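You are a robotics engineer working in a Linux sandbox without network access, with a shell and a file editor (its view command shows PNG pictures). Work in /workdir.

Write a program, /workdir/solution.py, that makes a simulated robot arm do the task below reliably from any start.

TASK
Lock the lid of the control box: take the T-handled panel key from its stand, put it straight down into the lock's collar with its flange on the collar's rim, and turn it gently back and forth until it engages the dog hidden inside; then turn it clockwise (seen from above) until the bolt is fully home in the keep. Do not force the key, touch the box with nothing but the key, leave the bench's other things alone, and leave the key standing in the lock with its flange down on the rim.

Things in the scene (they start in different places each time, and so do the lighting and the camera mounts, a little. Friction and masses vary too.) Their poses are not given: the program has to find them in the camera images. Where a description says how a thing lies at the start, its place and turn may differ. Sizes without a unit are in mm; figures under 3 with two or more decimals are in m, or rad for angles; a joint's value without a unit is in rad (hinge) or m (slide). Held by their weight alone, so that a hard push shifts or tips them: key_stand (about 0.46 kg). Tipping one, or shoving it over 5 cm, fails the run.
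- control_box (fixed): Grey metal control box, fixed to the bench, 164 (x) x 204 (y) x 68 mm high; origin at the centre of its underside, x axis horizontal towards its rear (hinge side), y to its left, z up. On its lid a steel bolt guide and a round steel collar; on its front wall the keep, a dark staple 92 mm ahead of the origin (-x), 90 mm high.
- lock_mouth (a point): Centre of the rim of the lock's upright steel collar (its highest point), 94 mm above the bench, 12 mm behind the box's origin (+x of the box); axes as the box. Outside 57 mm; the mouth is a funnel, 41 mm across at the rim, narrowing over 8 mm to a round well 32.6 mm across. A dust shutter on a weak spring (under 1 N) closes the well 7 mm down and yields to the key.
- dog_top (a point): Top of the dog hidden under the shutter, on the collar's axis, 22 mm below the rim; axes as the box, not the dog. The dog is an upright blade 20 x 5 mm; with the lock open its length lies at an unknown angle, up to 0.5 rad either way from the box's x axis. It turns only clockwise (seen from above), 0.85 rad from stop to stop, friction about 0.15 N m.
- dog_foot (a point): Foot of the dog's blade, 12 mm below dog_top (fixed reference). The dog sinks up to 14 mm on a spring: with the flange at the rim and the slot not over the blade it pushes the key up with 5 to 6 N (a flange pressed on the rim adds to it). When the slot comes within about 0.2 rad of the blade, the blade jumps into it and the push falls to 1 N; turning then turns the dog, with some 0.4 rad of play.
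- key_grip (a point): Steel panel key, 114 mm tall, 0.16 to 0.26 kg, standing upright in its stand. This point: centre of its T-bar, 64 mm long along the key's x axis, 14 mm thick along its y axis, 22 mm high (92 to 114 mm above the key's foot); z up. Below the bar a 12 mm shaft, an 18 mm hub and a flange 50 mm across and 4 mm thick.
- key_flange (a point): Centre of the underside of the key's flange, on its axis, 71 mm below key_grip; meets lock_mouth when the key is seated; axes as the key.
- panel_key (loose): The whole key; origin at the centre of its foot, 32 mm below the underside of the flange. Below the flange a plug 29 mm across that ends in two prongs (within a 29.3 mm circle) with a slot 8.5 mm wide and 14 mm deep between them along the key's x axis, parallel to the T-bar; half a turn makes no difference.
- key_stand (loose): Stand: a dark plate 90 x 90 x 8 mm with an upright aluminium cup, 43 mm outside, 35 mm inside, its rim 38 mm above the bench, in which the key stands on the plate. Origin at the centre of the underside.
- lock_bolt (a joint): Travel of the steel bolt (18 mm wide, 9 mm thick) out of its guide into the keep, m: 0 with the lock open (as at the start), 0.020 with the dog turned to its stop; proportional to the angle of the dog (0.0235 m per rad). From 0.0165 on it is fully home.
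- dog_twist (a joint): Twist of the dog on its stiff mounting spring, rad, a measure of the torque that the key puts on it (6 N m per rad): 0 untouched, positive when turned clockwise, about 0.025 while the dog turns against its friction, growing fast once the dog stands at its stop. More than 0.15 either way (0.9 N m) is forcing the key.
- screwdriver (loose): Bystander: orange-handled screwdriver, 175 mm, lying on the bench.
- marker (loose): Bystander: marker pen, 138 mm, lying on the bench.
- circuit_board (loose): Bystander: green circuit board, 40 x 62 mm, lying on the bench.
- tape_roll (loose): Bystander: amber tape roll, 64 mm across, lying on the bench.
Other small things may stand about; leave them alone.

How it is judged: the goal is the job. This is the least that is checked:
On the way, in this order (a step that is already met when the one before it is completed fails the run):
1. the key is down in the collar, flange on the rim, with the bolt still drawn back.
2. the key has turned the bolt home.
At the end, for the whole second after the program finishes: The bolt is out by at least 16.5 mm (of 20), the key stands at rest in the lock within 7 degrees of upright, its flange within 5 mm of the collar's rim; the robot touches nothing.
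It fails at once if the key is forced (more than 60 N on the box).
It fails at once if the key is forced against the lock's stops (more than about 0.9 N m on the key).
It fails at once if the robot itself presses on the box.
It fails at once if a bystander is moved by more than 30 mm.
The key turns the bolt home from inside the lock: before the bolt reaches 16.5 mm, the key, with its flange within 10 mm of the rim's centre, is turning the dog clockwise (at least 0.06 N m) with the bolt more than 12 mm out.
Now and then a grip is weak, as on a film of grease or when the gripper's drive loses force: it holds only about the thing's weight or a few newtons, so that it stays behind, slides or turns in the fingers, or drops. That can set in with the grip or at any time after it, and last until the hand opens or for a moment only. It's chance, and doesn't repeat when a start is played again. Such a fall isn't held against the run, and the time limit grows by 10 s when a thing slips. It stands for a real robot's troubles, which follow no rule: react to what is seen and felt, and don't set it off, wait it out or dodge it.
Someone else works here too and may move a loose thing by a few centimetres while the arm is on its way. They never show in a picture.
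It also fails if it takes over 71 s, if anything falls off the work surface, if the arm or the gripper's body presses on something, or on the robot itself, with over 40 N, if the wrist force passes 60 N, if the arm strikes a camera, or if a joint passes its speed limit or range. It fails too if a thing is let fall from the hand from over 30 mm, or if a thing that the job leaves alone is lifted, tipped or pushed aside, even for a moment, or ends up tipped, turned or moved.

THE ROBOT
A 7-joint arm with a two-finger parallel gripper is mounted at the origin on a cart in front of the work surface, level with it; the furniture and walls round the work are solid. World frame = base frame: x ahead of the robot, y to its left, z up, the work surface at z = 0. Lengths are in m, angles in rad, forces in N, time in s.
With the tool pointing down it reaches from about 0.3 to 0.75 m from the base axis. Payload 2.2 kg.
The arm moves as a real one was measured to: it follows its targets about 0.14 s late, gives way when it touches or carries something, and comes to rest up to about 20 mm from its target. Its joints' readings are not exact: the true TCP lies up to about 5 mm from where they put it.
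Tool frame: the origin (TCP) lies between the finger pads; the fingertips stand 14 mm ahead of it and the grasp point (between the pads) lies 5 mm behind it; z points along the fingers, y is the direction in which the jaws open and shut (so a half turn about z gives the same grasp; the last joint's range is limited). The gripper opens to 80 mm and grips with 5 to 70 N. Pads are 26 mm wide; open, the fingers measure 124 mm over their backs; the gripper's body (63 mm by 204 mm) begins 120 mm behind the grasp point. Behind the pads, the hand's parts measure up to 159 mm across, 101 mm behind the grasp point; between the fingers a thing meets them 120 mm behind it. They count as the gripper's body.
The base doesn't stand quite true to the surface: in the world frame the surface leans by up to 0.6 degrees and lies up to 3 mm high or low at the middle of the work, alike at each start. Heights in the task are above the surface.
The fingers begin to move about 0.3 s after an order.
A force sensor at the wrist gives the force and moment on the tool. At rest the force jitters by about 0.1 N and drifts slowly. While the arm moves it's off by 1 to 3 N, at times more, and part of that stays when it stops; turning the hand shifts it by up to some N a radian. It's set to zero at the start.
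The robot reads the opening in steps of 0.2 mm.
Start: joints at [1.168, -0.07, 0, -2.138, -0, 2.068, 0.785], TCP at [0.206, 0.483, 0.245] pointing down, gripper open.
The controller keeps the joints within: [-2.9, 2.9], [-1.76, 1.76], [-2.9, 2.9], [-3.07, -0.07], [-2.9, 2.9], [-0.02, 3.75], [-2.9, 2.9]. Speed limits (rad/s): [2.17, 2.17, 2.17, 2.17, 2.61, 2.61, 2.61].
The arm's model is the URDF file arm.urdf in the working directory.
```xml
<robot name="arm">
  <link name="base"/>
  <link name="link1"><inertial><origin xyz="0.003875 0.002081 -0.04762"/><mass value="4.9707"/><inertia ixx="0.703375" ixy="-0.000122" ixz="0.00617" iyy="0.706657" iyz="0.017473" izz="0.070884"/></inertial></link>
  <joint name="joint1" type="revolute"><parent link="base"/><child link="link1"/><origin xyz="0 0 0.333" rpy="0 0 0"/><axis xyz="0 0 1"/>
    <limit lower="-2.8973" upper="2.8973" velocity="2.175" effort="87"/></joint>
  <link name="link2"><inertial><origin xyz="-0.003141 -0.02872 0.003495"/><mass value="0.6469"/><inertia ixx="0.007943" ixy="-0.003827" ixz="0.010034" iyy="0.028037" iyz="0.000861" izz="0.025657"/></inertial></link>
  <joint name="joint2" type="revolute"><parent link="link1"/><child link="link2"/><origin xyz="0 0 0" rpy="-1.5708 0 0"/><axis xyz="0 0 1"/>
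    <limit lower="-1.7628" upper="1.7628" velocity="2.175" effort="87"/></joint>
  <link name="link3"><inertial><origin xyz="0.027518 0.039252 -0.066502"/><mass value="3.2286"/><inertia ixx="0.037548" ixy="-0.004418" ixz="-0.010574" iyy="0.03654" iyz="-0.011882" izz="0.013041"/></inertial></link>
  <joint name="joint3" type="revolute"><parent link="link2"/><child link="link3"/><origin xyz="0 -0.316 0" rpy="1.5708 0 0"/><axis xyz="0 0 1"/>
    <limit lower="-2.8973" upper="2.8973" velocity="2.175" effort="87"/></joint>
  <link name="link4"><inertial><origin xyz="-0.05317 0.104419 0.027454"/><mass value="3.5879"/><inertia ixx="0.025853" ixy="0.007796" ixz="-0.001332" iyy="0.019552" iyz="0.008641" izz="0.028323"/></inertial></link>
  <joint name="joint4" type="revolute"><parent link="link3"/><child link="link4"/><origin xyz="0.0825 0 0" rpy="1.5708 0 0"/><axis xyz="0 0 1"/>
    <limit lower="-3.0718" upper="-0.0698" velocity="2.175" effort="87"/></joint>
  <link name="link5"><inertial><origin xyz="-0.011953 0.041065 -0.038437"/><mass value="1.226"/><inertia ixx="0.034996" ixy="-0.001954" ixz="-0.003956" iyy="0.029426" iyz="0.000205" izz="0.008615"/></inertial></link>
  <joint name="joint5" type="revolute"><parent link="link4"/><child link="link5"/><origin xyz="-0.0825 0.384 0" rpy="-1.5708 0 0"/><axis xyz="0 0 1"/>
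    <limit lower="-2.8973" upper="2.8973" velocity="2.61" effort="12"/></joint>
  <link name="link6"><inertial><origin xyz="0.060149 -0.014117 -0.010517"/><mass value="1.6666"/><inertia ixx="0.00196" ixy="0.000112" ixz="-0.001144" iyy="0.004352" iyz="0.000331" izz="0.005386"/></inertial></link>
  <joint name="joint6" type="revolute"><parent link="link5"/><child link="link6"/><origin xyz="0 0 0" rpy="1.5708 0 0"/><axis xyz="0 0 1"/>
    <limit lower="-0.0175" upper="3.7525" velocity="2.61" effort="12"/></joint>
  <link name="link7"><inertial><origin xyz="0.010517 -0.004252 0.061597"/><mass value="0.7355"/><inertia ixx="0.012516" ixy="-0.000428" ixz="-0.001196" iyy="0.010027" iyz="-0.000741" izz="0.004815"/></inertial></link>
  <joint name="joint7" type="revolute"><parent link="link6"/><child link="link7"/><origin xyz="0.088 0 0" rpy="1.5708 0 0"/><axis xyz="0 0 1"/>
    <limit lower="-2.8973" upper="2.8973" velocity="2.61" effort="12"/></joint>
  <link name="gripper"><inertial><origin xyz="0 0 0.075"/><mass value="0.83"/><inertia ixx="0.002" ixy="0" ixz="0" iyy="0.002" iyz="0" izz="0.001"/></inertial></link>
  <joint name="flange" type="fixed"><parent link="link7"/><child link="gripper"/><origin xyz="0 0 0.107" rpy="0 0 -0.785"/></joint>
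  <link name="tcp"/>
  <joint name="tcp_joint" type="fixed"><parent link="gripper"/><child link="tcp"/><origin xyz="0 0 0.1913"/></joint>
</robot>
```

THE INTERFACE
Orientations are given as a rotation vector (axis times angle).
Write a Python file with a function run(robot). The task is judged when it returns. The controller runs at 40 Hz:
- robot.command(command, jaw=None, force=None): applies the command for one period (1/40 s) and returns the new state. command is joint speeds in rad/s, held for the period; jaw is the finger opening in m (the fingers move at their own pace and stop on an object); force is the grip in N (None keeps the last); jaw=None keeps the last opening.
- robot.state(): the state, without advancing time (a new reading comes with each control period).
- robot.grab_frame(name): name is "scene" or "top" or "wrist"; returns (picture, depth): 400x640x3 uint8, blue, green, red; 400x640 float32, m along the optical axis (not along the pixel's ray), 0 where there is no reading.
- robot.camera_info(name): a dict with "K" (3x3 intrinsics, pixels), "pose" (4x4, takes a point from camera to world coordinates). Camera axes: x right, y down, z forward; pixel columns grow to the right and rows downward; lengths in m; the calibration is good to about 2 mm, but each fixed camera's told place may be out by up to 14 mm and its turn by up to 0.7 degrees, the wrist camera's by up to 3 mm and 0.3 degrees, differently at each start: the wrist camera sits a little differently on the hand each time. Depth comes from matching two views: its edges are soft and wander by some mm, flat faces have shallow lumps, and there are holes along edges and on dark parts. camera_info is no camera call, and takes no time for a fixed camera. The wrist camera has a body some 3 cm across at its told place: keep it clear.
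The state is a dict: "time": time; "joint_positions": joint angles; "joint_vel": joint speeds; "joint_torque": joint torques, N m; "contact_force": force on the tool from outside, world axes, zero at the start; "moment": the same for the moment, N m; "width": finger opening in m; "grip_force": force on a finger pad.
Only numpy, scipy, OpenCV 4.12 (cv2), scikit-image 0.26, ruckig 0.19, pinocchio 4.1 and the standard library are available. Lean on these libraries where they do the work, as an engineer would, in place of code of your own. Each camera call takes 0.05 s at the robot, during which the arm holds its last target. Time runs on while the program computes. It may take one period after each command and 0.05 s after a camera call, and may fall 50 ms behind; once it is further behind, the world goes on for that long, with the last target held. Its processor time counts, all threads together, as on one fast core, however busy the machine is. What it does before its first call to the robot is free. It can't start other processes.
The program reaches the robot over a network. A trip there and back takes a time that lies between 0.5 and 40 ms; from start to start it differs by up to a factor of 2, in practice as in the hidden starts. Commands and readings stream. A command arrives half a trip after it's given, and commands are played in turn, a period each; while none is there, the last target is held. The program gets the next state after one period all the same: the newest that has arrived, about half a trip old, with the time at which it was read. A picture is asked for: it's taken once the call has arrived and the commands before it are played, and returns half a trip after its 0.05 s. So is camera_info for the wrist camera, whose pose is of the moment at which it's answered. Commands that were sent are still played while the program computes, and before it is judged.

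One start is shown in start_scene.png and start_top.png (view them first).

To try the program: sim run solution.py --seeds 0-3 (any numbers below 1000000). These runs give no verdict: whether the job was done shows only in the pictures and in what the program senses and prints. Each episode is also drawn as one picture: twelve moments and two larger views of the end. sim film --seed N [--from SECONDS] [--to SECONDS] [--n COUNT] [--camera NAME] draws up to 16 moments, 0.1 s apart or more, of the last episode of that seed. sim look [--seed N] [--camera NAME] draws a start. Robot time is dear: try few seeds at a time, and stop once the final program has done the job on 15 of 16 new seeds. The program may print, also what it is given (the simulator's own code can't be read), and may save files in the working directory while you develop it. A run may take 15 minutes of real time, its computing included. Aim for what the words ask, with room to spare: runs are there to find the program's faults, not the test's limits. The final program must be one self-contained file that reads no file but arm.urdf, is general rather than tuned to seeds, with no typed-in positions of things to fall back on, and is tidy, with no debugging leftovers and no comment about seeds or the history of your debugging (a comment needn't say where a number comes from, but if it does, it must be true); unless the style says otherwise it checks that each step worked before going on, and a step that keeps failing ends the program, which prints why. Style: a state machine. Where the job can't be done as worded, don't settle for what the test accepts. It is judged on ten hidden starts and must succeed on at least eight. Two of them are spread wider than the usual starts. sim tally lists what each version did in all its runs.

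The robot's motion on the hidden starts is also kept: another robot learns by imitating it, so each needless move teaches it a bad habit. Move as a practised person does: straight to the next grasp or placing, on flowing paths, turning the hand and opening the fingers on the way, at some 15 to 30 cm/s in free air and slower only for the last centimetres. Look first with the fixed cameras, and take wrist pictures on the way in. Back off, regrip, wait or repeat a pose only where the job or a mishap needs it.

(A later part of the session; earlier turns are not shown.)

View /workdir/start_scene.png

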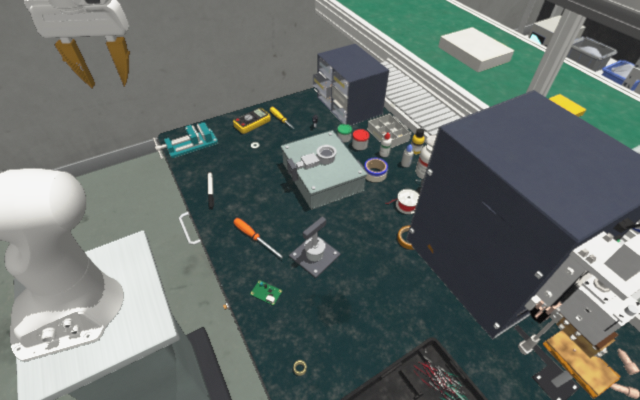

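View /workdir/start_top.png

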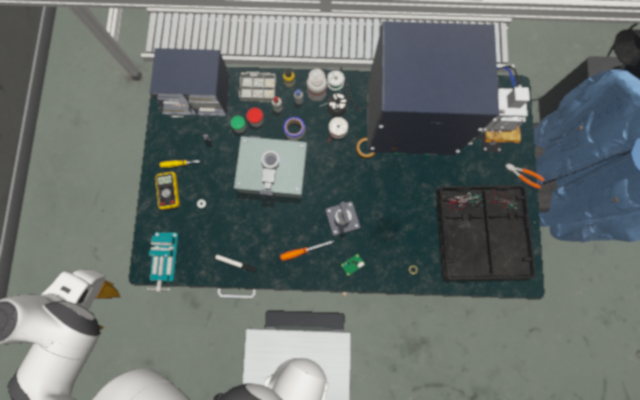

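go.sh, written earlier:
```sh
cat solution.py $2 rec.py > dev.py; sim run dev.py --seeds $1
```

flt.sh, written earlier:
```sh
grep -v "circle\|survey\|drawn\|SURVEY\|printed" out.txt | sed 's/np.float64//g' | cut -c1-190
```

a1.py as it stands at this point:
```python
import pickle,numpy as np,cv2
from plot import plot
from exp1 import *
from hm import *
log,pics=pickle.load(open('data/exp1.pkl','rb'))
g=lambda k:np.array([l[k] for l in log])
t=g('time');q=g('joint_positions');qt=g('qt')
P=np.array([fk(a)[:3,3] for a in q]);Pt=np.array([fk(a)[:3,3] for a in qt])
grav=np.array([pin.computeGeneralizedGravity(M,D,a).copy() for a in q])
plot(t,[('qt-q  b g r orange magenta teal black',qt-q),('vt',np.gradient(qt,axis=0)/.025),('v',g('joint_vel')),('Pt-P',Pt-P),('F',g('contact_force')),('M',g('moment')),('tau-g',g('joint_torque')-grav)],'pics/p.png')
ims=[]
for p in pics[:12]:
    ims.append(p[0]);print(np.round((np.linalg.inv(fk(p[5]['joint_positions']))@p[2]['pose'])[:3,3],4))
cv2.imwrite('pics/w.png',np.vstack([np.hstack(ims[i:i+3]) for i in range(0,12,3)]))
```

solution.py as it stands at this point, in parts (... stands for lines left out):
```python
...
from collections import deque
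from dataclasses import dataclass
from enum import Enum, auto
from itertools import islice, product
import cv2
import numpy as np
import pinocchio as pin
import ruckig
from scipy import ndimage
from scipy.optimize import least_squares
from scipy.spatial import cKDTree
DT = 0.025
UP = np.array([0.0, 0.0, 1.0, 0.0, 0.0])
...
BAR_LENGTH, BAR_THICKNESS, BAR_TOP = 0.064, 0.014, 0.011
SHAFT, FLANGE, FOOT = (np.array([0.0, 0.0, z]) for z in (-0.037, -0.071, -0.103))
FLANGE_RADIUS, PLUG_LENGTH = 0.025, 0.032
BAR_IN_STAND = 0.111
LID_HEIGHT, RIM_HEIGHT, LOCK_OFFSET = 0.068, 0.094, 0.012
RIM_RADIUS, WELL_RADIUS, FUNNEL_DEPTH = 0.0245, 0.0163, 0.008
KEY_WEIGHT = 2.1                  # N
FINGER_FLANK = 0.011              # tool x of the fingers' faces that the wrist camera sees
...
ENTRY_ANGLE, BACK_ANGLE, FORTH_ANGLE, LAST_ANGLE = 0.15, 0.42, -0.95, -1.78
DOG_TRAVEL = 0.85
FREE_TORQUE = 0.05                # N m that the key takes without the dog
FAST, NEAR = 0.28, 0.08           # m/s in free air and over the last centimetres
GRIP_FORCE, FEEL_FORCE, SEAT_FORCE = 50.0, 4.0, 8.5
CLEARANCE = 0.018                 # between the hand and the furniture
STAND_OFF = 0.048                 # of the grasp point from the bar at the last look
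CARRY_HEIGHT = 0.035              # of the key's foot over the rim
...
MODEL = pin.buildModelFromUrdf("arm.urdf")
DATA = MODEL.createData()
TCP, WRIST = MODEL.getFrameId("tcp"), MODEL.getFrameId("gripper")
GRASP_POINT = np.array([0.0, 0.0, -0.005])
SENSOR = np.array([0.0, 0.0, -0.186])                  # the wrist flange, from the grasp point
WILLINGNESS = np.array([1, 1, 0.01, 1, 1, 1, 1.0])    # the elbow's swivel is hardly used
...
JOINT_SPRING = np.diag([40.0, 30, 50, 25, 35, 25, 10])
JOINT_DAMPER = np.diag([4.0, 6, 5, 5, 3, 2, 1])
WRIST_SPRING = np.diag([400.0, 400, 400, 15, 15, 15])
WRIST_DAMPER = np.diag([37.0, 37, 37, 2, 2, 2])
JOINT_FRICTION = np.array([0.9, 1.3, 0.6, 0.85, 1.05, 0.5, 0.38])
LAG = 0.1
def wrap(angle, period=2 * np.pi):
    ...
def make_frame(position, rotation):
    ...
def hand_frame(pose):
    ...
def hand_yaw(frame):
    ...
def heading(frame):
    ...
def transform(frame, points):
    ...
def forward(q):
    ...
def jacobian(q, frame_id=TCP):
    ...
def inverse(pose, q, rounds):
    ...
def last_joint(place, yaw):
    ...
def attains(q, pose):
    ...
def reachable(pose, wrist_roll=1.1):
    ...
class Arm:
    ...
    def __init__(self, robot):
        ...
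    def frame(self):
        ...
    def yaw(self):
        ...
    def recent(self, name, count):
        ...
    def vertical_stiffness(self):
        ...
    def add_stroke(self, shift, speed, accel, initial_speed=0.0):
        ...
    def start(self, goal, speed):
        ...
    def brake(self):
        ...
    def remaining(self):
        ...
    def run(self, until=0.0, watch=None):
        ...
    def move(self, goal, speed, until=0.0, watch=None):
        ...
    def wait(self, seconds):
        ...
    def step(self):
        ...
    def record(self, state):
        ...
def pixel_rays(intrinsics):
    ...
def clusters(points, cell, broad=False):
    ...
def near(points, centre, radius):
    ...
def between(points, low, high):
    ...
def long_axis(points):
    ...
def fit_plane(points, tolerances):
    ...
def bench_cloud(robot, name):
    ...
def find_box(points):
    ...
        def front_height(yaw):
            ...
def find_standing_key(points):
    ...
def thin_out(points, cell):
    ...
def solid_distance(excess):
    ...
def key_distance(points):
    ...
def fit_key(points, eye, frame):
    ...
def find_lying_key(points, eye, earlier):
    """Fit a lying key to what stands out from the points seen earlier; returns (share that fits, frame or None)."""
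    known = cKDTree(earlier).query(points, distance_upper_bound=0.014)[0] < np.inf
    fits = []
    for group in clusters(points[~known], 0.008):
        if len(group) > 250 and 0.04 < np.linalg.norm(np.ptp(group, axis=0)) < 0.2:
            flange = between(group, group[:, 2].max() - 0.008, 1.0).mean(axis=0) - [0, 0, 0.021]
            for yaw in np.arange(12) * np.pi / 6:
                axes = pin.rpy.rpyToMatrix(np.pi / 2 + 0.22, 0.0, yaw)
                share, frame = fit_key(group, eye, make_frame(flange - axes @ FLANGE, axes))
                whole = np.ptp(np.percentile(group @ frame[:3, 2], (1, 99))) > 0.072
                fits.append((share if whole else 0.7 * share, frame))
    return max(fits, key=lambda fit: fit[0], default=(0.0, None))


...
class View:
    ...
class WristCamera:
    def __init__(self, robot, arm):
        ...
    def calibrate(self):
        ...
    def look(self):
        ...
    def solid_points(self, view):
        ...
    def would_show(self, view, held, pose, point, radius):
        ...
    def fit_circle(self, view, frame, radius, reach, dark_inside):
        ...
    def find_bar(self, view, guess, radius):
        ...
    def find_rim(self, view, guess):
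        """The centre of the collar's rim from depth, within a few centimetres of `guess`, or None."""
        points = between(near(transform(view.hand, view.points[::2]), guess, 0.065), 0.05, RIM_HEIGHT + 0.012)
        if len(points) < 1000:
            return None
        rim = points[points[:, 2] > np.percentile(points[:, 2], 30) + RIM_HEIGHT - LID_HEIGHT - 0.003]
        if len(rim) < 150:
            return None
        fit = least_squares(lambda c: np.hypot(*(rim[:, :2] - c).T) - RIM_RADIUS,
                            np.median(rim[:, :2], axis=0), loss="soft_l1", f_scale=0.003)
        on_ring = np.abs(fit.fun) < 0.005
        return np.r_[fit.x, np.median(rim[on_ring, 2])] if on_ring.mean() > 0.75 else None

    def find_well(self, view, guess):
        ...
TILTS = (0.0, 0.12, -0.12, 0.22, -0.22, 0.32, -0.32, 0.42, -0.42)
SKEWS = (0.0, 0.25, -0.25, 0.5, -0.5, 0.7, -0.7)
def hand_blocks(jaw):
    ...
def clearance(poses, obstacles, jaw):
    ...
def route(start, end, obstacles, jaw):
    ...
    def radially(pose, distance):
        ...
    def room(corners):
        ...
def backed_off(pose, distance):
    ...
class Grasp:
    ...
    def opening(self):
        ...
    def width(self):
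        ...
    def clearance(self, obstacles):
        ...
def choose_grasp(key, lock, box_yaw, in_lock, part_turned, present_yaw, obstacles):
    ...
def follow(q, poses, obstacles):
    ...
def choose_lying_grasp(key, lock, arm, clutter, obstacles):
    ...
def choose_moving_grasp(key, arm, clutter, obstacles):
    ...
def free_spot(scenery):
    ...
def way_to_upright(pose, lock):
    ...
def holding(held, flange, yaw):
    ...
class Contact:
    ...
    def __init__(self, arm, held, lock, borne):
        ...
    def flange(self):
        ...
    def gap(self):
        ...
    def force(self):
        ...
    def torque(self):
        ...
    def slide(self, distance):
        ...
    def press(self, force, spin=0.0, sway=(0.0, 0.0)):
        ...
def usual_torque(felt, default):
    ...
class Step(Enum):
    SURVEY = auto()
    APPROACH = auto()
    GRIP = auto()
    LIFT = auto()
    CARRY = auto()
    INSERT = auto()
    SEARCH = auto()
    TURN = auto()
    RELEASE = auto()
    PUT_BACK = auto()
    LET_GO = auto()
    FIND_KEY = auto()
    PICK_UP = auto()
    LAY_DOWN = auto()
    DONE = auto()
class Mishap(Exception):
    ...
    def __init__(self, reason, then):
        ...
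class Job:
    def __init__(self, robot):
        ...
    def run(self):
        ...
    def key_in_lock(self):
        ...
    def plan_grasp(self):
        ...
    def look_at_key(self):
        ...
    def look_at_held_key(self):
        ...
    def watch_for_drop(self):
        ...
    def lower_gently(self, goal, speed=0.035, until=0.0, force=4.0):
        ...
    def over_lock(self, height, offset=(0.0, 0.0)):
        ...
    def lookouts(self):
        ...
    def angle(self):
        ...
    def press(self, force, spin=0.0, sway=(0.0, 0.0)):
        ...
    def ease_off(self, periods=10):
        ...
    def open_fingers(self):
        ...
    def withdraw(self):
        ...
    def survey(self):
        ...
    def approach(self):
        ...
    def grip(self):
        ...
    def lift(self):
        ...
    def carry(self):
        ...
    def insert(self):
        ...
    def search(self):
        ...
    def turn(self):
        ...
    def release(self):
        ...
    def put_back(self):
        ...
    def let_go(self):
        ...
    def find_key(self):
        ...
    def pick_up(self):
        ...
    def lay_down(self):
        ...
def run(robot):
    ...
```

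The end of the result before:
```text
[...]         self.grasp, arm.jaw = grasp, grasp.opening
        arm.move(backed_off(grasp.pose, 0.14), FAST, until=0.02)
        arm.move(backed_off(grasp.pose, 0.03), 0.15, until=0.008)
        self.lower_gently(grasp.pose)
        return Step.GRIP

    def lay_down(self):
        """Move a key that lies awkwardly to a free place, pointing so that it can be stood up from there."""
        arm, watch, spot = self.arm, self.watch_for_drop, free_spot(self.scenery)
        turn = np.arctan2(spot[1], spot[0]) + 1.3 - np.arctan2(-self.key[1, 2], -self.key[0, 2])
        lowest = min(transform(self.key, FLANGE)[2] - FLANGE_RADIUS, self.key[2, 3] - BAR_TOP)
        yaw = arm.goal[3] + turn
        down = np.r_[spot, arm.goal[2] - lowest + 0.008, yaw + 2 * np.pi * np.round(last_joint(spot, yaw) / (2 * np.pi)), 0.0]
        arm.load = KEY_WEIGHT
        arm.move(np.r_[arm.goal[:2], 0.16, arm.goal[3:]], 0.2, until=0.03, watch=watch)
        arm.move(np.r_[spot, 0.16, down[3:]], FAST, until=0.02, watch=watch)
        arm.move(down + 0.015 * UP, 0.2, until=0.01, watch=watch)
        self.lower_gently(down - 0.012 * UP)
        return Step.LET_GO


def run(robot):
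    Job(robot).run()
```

```bash
cd /workdir; sed -n 930,1002p solution.py; cat go.sh flt.sh drop.py rec.py ed.py; sim tally | tail -30
```

```text
                and reachable(pose, wrist_roll=3.0) and clearance([pose], self.obstacles, self.closed_width) > 0.01)

    def angle(self):
        return self.arm.yaw - self.grasp.lock_yaw

    def press(self, force, spin=0.0, sway=(0.0, 0.0)):
        """One period of contact. A failing grip is renewed once the key is deep enough to stand by itself."""
        arm = self.arm
        self.contact.press(force, spin, sway)
        self.watch_for_drop()
        if self.contact.gap < -0.004:
            raise Mishap("the fingers slide down the key", Step.LET_GO)
        if self.contact.gap < 0.015 and (abs(arm.state["width"] - self.closed_width) > 0.0025
                                         or arm.recent("grip_force", 8) < 0.3 * GRIP_FORCE):
            raise Mishap("the grip has gone weak", Step.LET_GO)

    def ease_off(self, periods=10):
        """Turn back within the dog's play; returns the angle."""
        before = self.angle()
        for _ in range(periods):
            self.contact.press(SEAT_FORCE - 3.0, 0.7)
        return self.angle() - before

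    def open_fingers(self):
        """Open the fingers, still bearing lightly on a key that is in the lock until they come away."""
        arm = self.arm
        arm.jaw, arm.load = self.grasp.opening, 0.0
        for _ in range(50):
            if self.contact and arm.state["width"] < self.closed_width + 0.001 and self.contact.gap > -0.002:
                self.contact.press(3.0)
            else:
                arm.push *= 0.6
                arm.step()
            if arm.state["width"] > self.grasp.width + 0.011:
                break
        arm.push, arm.yielding, self.contact = 0.0, False, None

    def withdraw(self):
        """Come to rest; a key that is down in the lock is left there."""
        if self.contact:
            self.open_fingers()
            self.arm.start(backed_off(self.arm.goal, 0.06), 0.15)
        self.arm.run()

    # ---- steps

    def survey(self):
        """Find the box, the key and the obstacles with the fixed cameras."""
        clouds = [bench_cloud(self.robot, name) for name in ("scene", "top")]
        sights = [(cloud, box) for cloud in clouds if (box := find_box(cloud)) is not None]
        if not sights:
            raise Mishap("the control box is not to be seen", Step.SURVEY)
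        place = np.mean([box[:2] for _, box in sights], axis=0)
        self.lock = np.r_[place, RIM_HEIGHT]
        self.box_yaw = np.angle(sum(np.exp(2j * box[2]) for _, box in sights)) / 2
        for cloud, box in sights:
            cloud[:, :2] += place - box[:2]
        self.key = next((key for cloud in clouds if (key := find_standing_key(cloud)) is not None), None)
        if self.key is None:
            raise Mishap("the key is not to be seen", Step.SURVEY)
        self.stand = self.key[:2, 3]
        points = between(np.vstack(clouds), 0.135, 0.6)
        self.obstacles = thin_out(points[np.hypot(*(points[:, :2] - self.arm.goal[:2]).T) > 0.25], 0.012)
        self.scenery = np.vstack(clouds)
        on_key = (np.hypot(*(self.scenery - self.key[:3, 3])[:, :2].T) < 0.05) & (self.scenery[:, 2] > 0.045)
        self.scenery = self.scenery[~on_key & (self.scenery[:, 2] < 0.16)]
        self.arm.record(self.robot.state())
        print("   survey", self.lock.round(3), self.box_yaw.round(3), self.key[:3, 3].round(3), len(self.obstacles))
        return Step.APPROACH

    def approach(self):
        """Bring the open fingers round the bar, correcting the aim from wrist pictures on the way."""
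        arm = self.arm
cat solution.py $2 rec.py > dev.py; sim run dev.py --seeds $1
grep -v "circle\|survey\|drawn\|SURVEY\|printed" out.txt | sed 's/np.float64//g' | cut -c1-190

# fault injection for development: open the jaws for a moment during the first carry
class _Drop:
    def __init__(s,r):s.r=r;s.t=None;s.n=0
    def __getattr__(s,k):return getattr(s.r,k)
    def command(s,c,jaw=None,force=None):
        st=s.r.state()
        if s.t is None and st['grip_force']>30:s.t=st['time']
        if s.t is not None and st['time']>s.t+DROP_AT and s.n<3:s.n+=1;jaw=.02
        st=dict(s.r.command(c,jaw=jaw,force=force));return st
DROP_AT=0.95
_run0=run
def run(robot):_run0(_Drop(robot))

import pickle as _pickle, os as _os, traceback as _tb, time as _time
class _Rec:
    def __init__(s,r): s.r=r;s.log=[];s.pics=[];s.info={};s.extra={}
    def state(s): return s.r.state()
    def command(s,c,jaw=None,force=None):
        st=s.r.command(c,jaw=jaw,force=force);s.log.append(dict(st,cmd=np.array(c),jaw=jaw));return st
    def camera_info(s,n):
        i=s.r.camera_info(n);s.info.setdefault(n,(i,s.r.state()));return i
    def grab_frame(s,n):
        t=s.r.state()['time'];f=s.r.grab_frame(n);s.pics.append(dict(name=n,im=f[0],d=f[1],t0=t,s=s.r.state()));return f
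_run=run
def run(robot):
    r=_Rec(robot)
    try:_run(r)
    except Exception:_tb.print_exc()
    tag='%05d'%(int(abs(r.info['top'][0]['K'][0,0]*1e4+r.info['top'][0]['pose'][0,3]*1e7))%100000)
    _pickle.dump(dict(log=r.log,pics=r.pics,info=r.info),open(f'data/r{tag}.pkl','wb'));print('log',tag)
class Ed:
    def __init__(s,f='solution.py'):s.f=f;s.s=open(f).read()
    def sub(s,a,b):
        assert s.s.count(a)==1,(s.s.count(a),a);s.s=s.s.replace(a,b)
    def span(s,a,b,new):
        i=s.s.index(a);j=s.s.index(b,i);s.s=s.s[:i]+new+s.s[j:]
    def save(s):open(s.f,'w').write(s.s)
versions 1-1: 12 runs
version 2, exp1.py: 1 runs, on seeds 0; peak wrist force 2 N, highest fall 0 mm, largest shift of a thing to be left alone 0 mm
version 3, exp2.py: 1 runs, on seeds 0; peak wrist force 10 N, highest fall 0 mm, largest shift of a thing to be left alone 0 mm
version 4, dev.py: 2 runs, on seeds 0-1; peak wrist force 8 N, highest fall 0 mm, largest shift of a thing to be left alone 0 mm
version 5, dev.py: 2 runs, on seeds 6-7; peak wrist force 1 N, highest fall 0 mm, largest shift of a thing to be left alone 0 mm
version 6, dev.py: 4 runs, on seeds 0,2-4; peak wrist force 8 N, highest fall 0 mm, largest shift of a thing to be left alone 0 mm
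version 7, dev.py: 4 runs, on seeds 3-4,6-7; peak wrist force 10 N, highest fall 0 mm, largest shift of a thing to be left alone 0 mm
version 8, dev.py: 4 runs, on seeds 3-5,8; peak wrist force 9 N, highest fall 0 mm, largest shift of a thing to be left alone 0 mm
version 9, dev.py: 8 runs, on seeds 9-16; peak wrist force 10 N, highest fall 0 mm, largest shift of a thing to be left alone 0 mm
version 10, dev.py: 2 runs, on seeds 1,12; peak wrist force 3 N, highest fall 107 mm, largest shift of a thing to be left alone 0 mm
version 11, dev.py: 4 runs, on seeds 1,10,12-13; peak wrist force 13 N, highest fall 107 mm, largest shift of a thing to be left alone 8 mm
version 12, dev.py: 4 runs, on seeds 1,10,12-13; peak wrist force 16 N, highest fall 107 mm, largest shift of a thing to be left alone 0 mm
version 13, dev.py: 4 runs, on seeds 1,13,17-18; peak wrist force 12 N, highest fall 108 mm, largest shift of a thing to be left alone 0 mm
The program as it stands hasn't run.
```

```bash
cd /workdir; cat replay.py a16.py; cat out.txt | sed 's/np.float64//g' | cut -c1-170 | grep -v '^ *\[' | tail -120
```

```text
import pickle,sys,numpy as np,solution as S
class R:
    def __init__(s,tag):s.d=pickle.load(open(f'data/r{tag}.pkl','rb'));s.i=0;s.st=s.d['info']['wrist'][1];s.k=0
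    def state(s):return s.st
    def camera_info(s,n):return s.d['info'][n][0]
    def grab_frame(s,n):
        p=s.d['pics'][s.k];assert p['name']==n;s.k+=1;s.st=p['s'];return p['im'],p['d']
    def command(s,c,jaw=None,force=None):
        s.st=s.d['log'][s.i];s.i+=1;return s.st
from replay import *
import io,contextlib,time
np.set_printoptions(precision=3,suppress=True)
for tag in('42971','38463','10052','99105'):
  r=R(tag)
  with contextlib.redirect_stdout(io.StringIO()):j=S.Job(r);j.survey()
  for k in range(6,min(10,len(r.d['pics']))):
    r.k=k;j.arm.state=r.d['pics'][k]['s'];v=j.camera.look();t=time.time()
    P=S.near(S.between(S.transform(v.hand,j.camera.solid_points(v)),-.02,.15),v.hand[:3,3],.3);pl=S.fit_plane(S.between(P,-.02,.02)[::9],(.006,.003));P=P[P[:,2]-P[:,:2]@pl[:2]-pl[2]>.005]
    s,F=S.find_lying_key(P,(v.hand@j.camera.mount)[:3,3],j.scenery);print(tag,k,round(s,2),None if F is None else (F[:3,3],F[:3,2]),round(time.time()-t,2))
      4.5 s  GRIP
      5.3 s  LIFT
       circle 0.025 0.62 0.83 0.34 [0.   0.25]
       held [-0.9  0.  -0.9] [-0.002  0.002 -1.   ] [-1.    -0.012  0.002]
      5.7 s  CARRY
       lookout [-0.007 -0.044] []
      6.7 s  CARRY failed: the key has slipped out of the fingers
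      6.7 s  FIND_KEY
       lying 0.9255952380952381 [[-0.99986836 -0.00229423  0.0160625   0.5602431 ]
      7.8 s  PICK_UP
       grasp Grasp(pose=array([ 0.55964879, -0.13764655,  0.02258241,  1.55430254,  0.        ]), by_ends=False, skew=0.0, lock_yaw=0.0, room=0.0, lying=True)
     11.0 s  GRIP
     11.7 s  LAY_DOWN
     16.8 s  LET_GO
     17.9 s  FIND_KEY
       lying 0.9076433121019108 [[ 0.97385617 -0.13626005  0.18176182  0.46261463]
     19.5 s  PICK_UP
       grasp Grasp(pose=array([ 0.45588945,  0.2282009 ,  0.02059035,  1.75768182, -0.6       ]), by_ends=False, skew=0.0, lock_yaw=(1.6076818160290196), room=0.0, lying=
     25.2 s  GRIP
     25.8 s  LIFT
       share 0.9776536312849162 3222
       held [-44.2   0.8 -15.3] [-0.924  0.01  -0.383] [ 0.076  0.985 -0.158]
     26.5 s  CARRY
       lookout [-0.03  -0.002] []
       share 0.9782016348773842 3297
       held [-44.1  -0.6 -15.1] [-0.924 -0.005 -0.381] [ 0.008  0.999 -0.033]
       circle 0.0163 1.0 0.57 0.12 [ 1.5 -3. ]
       rim [0.54966671 0.02945053 0.09327994] well [0.55116671 0.02645053 0.09327994]
     29.6 s  INSERT
       seated 0.0029 [ 0.0008 -0.      0.0029]
     31.3 s  LET_GO
     34.1 s  APPROACH
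       grasp Grasp(pose=array([0.55116671, 0.02645053, 0.16727994, 0.22150817, 0.        ]), by_ends=False, skew=0.0, lock_yaw=(0.17008913299263473), room=(1.0), lying=Fa
       key [0.5519 0.0248 0.1658] 0.209 [-0. -0.] 0.0604 [0. 0. 0.]
       key [0.552  0.0246 0.1656] 0.194 [-0.004 -0.001] 0.0597 [0. 0. 0.]
     36.0 s  GRIP
       circle 0.025 0.62 0.36 0.24 [ 1.5  -0.25]
       held [-0.1 -0.2 -0.3] [ 0.003  0.001 -1.   ] [1.    0.012 0.003]
     37.0 s  INSERT
       seated 0.0014 [ 0.0007 -0.0017  0.0014]
     37.4 s  SEARCH
       resists -1 -0.14357575475121992 0.176503610643489 0.0672925026231318
     39.3 s  TURN
       stop -1.0888572570983064 0.9452815023470864 0.4314900064495772 0.23436773548096151
     41.4 s  RELEASE
       key [0.5517 0.024  0.1642] -0.774 [-0.005  0.002] 0.0609 [0. 0. 0.]
       final gap -4.5789242846747125e-05
    The bolt is home and the key stands in the lock.
    log 67442
seed 18: ran (33.17 s, 0.41 s of it while the program computed)
  peaks (forces smoothed over 0.04 s; joint_speed as a share of its limit): {'wrist_N': 12.3, 'joint_speed': 0.73}
  printed:
      0.0 s  SURVEY
       survey [0.598 0.166 0.094] -0.155 [ 0.559 -0.233  0.111] 2004
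      0.2 s  APPROACH
       grasp Grasp(pose=array([ 0.55892772, -0.23334022,  0.111     ,  2.49070676,  0.        ]), by_ends=False, skew=0.0, lock_yaw=(2.9867846973201413), room=(0.08321404
       key [ 0.5597 -0.2341  0.114 ] 2.448 [-0.011  0.009] 0.0599 [0. 0. 0.]
       key [ 0.5593 -0.234   0.1138] 2.443 [-0.01   0.008] 0.0597 [0. 0. 0.]
      4.3 s  GRIP
      5.0 s  LIFT
       circle 0.025 0.64 0.95 0.39 [0.5 0. ]
       held [ 1.3 -0.4 -0.7] [ 0.021 -0.001 -1.   ] [1.    0.006 0.021]
      5.5 s  CARRY
       lookout [ 0.023 -0.039] []
      6.5 s  CARRY failed: the key has slipped out of the fingers
      6.5 s  FIND_KEY
       lying 0.967828418230563 [[-0.93599821  0.08093049  0.34257497  0.62348857]
      7.5 s  PICK_UP
       grasp Grasp(pose=array([ 0.6108133 , -0.00850292,  0.02313443,  1.21237602,  0.        ]), by_ends=False, skew=0.0, lock_yaw=0.0, room=0.0, lying=True)
     10.9 s  GRIP
     11.6 s  LAY_DOWN
     16.2 s  LET_GO
     17.3 s  FIND_KEY
       lying 0.9619883040935673 [[ 9.40156289e-01 -7.01515345e-02 -3.33444020e-01  5.88291129e-01]
     18.9 s  PICK_UP
       grasp Grasp(pose=array([ 0.60062856, -0.03369633,  0.02315261,  1.22289228, -0.6       ]), by_ends=False, skew=0.0, lock_yaw=(1.4728922845361236), room=0.0, lying=
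     24.6 s  GRIP
     25.3 s  LIFT
       share 0.9671717171717171 3161
       held [-42.7  -1.  -14. ] [-0.923 -0.012 -0.384] [ 0.001  0.999 -0.035]
     25.9 s  CARRY
       lookout [ 0.002 -0.027] []
       share 0.9822784810126582 3157
       held [-43.    1.1 -14.5] [-0.922  0.016 -0.387] [ 0.023  1.    -0.012]
       lookout [ 0.027 -0.01 ] []
       share 0.988950276243094 3252
       held [-42.8   1.1 -14.3] [-0.922  0.014 -0.387] [ 0.05   0.995 -0.082]
       lookout [ 0.04  -0.016] []
       share 0.9871794871794872 3117
       held [-42.6  -0.6 -14.2] [-0.923 -0.006 -0.385] [ 0.002  1.    -0.022]
     29.1 s  CARRY failed: the collar is not to be seen
     29.1 s  CARRY
       lookout [ 0.027 -0.01 ] []
       share 0.9845758354755784 3107
       held [-42.7   0.8 -14.1] [-0.923  0.012 -0.385] [ 0.027  0.999 -0.034]
       lookout [ 0.002 -0.027] []
       share 0.9766233766233766 3078
       held [-42.6  -0.8 -14.2] [-0.922 -0.009 -0.387] [-0.006  1.    -0.009]
       lookout [ 0.054 -0.023] []
       share 0.9847328244274809 3140
       held [-43.2   0.2 -14.3] [-0.923  0.006 -0.384] [ 0.011  1.    -0.01 ]
     30.4 s  CARRY failed: the collar is not to be seen
     30.4 s  CARRY
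       lookout [ 0.027 -0.01 ] []
       share 0.9869451697127938 3060
       held [-42.7  -0.8 -14.1] [-0.923 -0.009 -0.384] [-0.01  1.    0.  ]
       lookout [ 0.002 -0.027] []
       share 0.987146529562982 3111
       held [-42.9  -0.6 -14.1] [-0.924 -0.008 -0.383] [-0.015  1.     0.017]
       lookout [-0.025 -0.012] []
       share 0.9747191011235955 3203
       held [-43.4  -0.7 -14.5] [-0.923 -0.01  -0.386] [-0.004  1.    -0.016]
     31.7 s  CARRY failed: the collar is not to be seen
    Giving up: CARRY keeps failing (the collar is not to be seen).
    log 73725
seed 1 drawn, picture: /workdir/pics/film_52_1.png
seed 13 drawn, picture: /workdir/pics/film_52_13.png
seed 17 drawn, picture: /workdir/pics/film_52_17.png
seed 18 drawn, picture: /workdir/pics/film_52_18.png
4 run
```

```bash
cd /workdir; cat > a17.py <<'E'
from replay import *
import io,contextlib,cv2
np.set_printoptions(precision=4,suppress=True)
r=R('73725')
with contextlib.redirect_stdout(io.StringIO()):j=S.Job(r);j.survey()
ims=[]
for k in range(3,len(r.d['pics'])):
    r.k=k;j.arm.state=r.d['pics'][k]['s'];v=j.camera.look()
    P=S.between(S.near(S.transform(v.hand,v.points[::2]),j.lock,.065),.05,.106)
    rim=j.camera.find_rim(v,j.lock)
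    print(k,round(r.d['pics'][k]['t0'],1),len(P),np.percentile(P[:,2],(10,30,50,70,90)) if len(P) else None,rim)
    if k in(6,7,9,10):ims.append(v.picture)
cv2.imwrite('pics/w.png',np.vstack([np.hstack(ims[:2]),np.hstack(ims[2:])]))
E
python3 a17.py; python3 a16.py | grep 99105
```

View /workdir/pics/w.png

```text
3 3.5 0 None None
4 3.7 0 None None
5 5.4 0 None None
6 7.5 7493 [0.0686 0.0694 0.0702 0.0854 0.09  ] [0.5972 0.1616 0.0944]
7 18.9 2030 [0.0689 0.0695 0.07   0.0707 0.0884] None
8 25.8 4688 [0.0771 0.0776 0.078  0.0785 0.0837] None
9 28.3 8914 [0.0679 0.0762 0.0849 0.0869 0.0923] None
10 28.7 10115 [0.0705 0.0804 0.0873 0.0889 0.0952] None
11 29.0 10703 [0.0687 0.0736 0.0834 0.0867 0.093 ] None
12 29.3 10754 [0.0693 0.0735 0.0848 0.0877 0.0939] None
13 29.8 10003 [0.0691 0.0748 0.0855 0.0875 0.0937] None
14 30.3 8365 [0.0689 0.0853 0.0868 0.0894 0.0941] None
15 30.8 11094 [0.0692 0.0705 0.0837 0.0876 0.0937] [0.5928 0.1711 0.0945]
16 31.2 9685 [0.0688 0.0751 0.0856 0.0874 0.0936] None
17 31.6 9056 [0.0684 0.0778 0.0857 0.0877 0.0935] None
99105 6 0.54 (array([ 0.489, -0.059,  0.009]), array([-0.034,  0.978, -0.204])) 0.23
99105 7 0.59 (array([ 0.479, -0.056,  0.011]), array([-0.152,  0.974, -0.169])) 0.22
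99105 8 0.52 (array([ 0.555, -0.064,  0.022]), array([ 0.967, -0.083,  0.24 ])) 0.22
99105 9 0.64 (array([ 0.48 , -0.053,  0.017]), array([-0.136,  0.985, -0.107])) 0.2
```

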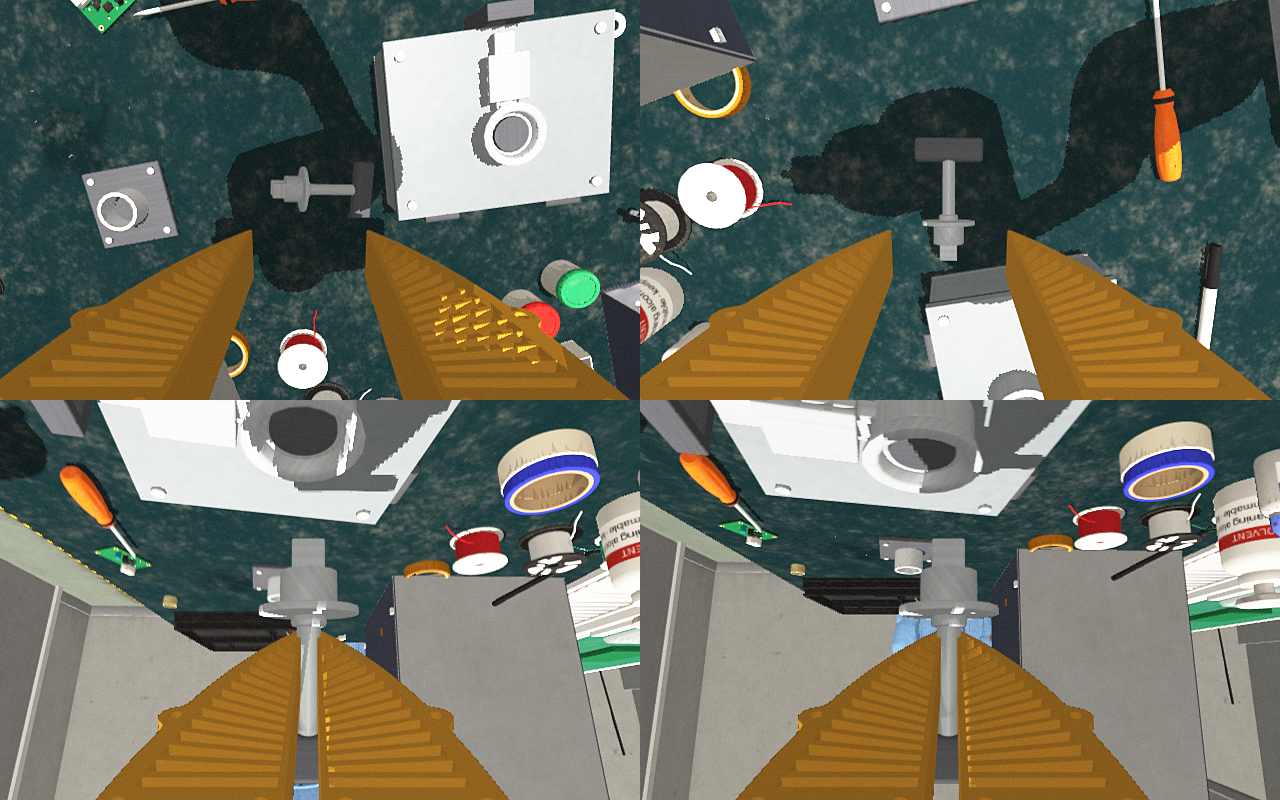

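```bash
cd /workdir; cp solution.py v2.py; cat > e.py <<'E'
from ed import Ed
e=Ed()
e.sub("""np.percentile(points[:, 2], 30) + RIM_HEIGHT - LID_HEIGHT - 0.003]""","""np.percentile(points[:, 2], 10) + RIM_HEIGHT - LID_HEIGHT - 0.0025]""")
e.span("    known = cKDTree(earlier)","    return max(fits",'''    novelty = cKDTree(earlier).query(points, distance_upper_bound=0.014)[0]
    fits = []
    for group in clusters(points[novelty > 0.014], 0.008):
        if len(group) > 250 and 0.04 < np.linalg.norm(np.ptp(group, axis=0)) < 0.2:
            flange = between(group, group[:, 2].max() - 0.008, 1.0).mean(axis=0) - [0, 0, 0.021]
            around = points[(novelty > 0.005) & (np.linalg.norm(points - flange, axis=1) < 0.095)]
            for yaw in np.arange(12) * np.pi / 6:
                axes = pin.rpy.rpyToMatrix(np.pi / 2 + 0.22, 0.0, yaw)
                frame = fit_key(group, eye, make_frame(flange - axes @ FLANGE, axes))[1]
                close = key_distance(transform(np.linalg.inv(frame), around)) < 0.008
                both = np.unique(np.vstack([group, around[close]]), axis=0)
                share, frame = fit_key(both, eye, frame)
                whole = np.ptp(np.percentile(both @ frame[:3, 2], (1, 99))) > 0.072
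                fits.append((share if whole else 0.7 * share, frame))
''')
e.save()
E
python3 e.py; python3 a17.py; sed -i 's/P=S.near(S.between(S.transform(v.hand,j.camera.solid_points(v)),-.02,.15),v.hand\[:3,3\],.3);/&P=P[P[:,0]>.28];/' a16.py; python3 a16.py
cat > a18.py <<'E'
from replay import *
import io,contextlib,v2
np.set_printoptions(precision=4,suppress=True)
for tag in '00131 31417 74708 37509 06373 93326 33001 22130'.split():
  r=R(tag)
  with contextlib.redirect_stdout(io.StringIO()):j=S.Job(r);j.survey()
  for k in range(3,len(r.d['pics'])):
    r.k=k;j.arm.state=r.d['pics'][k]['s'];v=j.camera.look()
    a=j.camera.find_rim(v,j.lock);b=v2.WristCamera.find_rim(j.camera,v,j.lock)
    if a is not None or b is not None:print(tag,k,a,b)
E
python3 a18.py
```

```text
3 3.5 0 None None
4 3.7 0 None None
5 5.4 0 None None
6 7.5 7493 [0.0686 0.0694 0.0702 0.0854 0.09  ] [0.5972 0.1615 0.0943]
7 18.9 2030 [0.0689 0.0695 0.07   0.0707 0.0884] None
8 25.8 4688 [0.0771 0.0776 0.078  0.0785 0.0837] None
9 28.3 8914 [0.0679 0.0762 0.0849 0.0869 0.0923] [0.5967 0.1687 0.0925]
10 28.7 10115 [0.0705 0.0804 0.0873 0.0889 0.0952] [0.601  0.1712 0.0956]
11 29.0 10703 [0.0687 0.0736 0.0834 0.0867 0.093 ] [0.6    0.1685 0.0938]
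12 29.3 10754 [0.0693 0.0735 0.0848 0.0877 0.0939] [0.5963 0.1698 0.0945]
13 29.8 10003 [0.0691 0.0748 0.0855 0.0875 0.0937] [0.5931 0.1663 0.0943]
14 30.3 8365 [0.0689 0.0853 0.0868 0.0894 0.0941] [0.6044 0.1693 0.0941]
15 30.8 11094 [0.0692 0.0705 0.0837 0.0876 0.0937] [0.5929 0.1713 0.0944]
16 31.2 9685 [0.0688 0.0751 0.0856 0.0874 0.0936] [0.5929 0.1655 0.0941]
17 31.6 9056 [0.0684 0.0778 0.0857 0.0877 0.0935] [0.5928 0.1718 0.0937]
42971 6 0.96 (array([0.672, 0.064, 0.009]), array([ 0.462,  0.86 , -0.218])) 0.29
42971 7 0.98 (array([ 0.446, -0.339,  0.01 ]), array([-0.752, -0.625, -0.21 ])) 0.5
42971 8 0.97 (array([ 0.448, -0.345,  0.06 ]), array([-0.747, -0.631, -0.208])) 0.58
42971 9 0.0 None 0.04
38463 6 0.68 (array([ 0.671, -0.112,  0.016]), array([ 0.993, -0.016, -0.121])) 0.25
38463 7 0.97 (array([ 0.666, -0.114,  0.008]), array([ 0.977, -0.011, -0.213])) 0.29
38463 8 0.97 (array([ 0.514, -0.299,  0.009]), array([-0.642, -0.736, -0.215])) 0.28
38463 9 0.98 (array([ 0.522, -0.308,  0.065]), array([-0.582, -0.797, -0.163])) 0.3
10052 6 0.96 (array([0.588, 0.02 , 0.013]), array([ 0.528,  0.822, -0.213])) 0.27
10052 7 0.95 (array([0.589, 0.019, 0.013]), array([ 0.522,  0.823, -0.223])) 0.27
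10052 8 0.96 (array([0.587, 0.018, 0.013]), array([ 0.521,  0.825, -0.22 ])) 0.31
10052 9 0.92 (array([0.584, 0.019, 0.013]), array([ 0.487,  0.844, -0.224])) 0.27
99105 6 0.95 (array([ 0.488, -0.052,  0.007]), array([-0.042,  0.976, -0.215])) 0.44
99105 7 0.96 (array([ 0.482, -0.051,  0.007]), array([-0.101,  0.974, -0.203])) 0.41
99105 8 0.96 (array([ 0.486, -0.052,  0.006]), array([-0.071,  0.973, -0.221])) 0.43
99105 9 0.92 (array([ 0.487, -0.052,  0.007]), array([-0.052,  0.973, -0.226])) 0.4
00131 6 [0.637  0.049  0.0948] [0.637  0.0491 0.0949]
31417 6 [0.5297 0.1817 0.0914] [0.5297 0.1817 0.0914]
74708 3 [ 0.6272 -0.0521  0.0897] [ 0.6272 -0.052   0.0898]
74708 4 [ 0.6265 -0.0462  0.088 ] [ 0.6266 -0.0462  0.088 ]
74708 6 [ 0.6206 -0.0399  0.0939] [ 0.6206 -0.0399  0.094 ]
74708 7 [ 0.6256 -0.0394  0.1039] [ 0.6256 -0.0394  0.104 ]
37509 6 [0.6268 0.1122 0.0903] [0.6269 0.1122 0.0903]
06373 6 [0.609  0.0827 0.0889] [0.609  0.0828 0.0889]
93326 6 [0.4636 0.1123 0.0906] [0.4636 0.1123 0.0906]
33001 6 [0.6387 0.1856 0.0925] [0.6388 0.1856 0.0925]
33001 9 [0.6328 0.1782 0.0971] [0.6328 0.1782 0.0971]
33001 10 [0.6354 0.1777 0.1041] [0.6354 0.1777 0.1041]
22130 6 [0.5158 0.0773 0.093 ] [0.5158 0.0773 0.0931]
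22130 7 [0.5092 0.0624 0.0929] [0.5093 0.0625 0.093 ]
```

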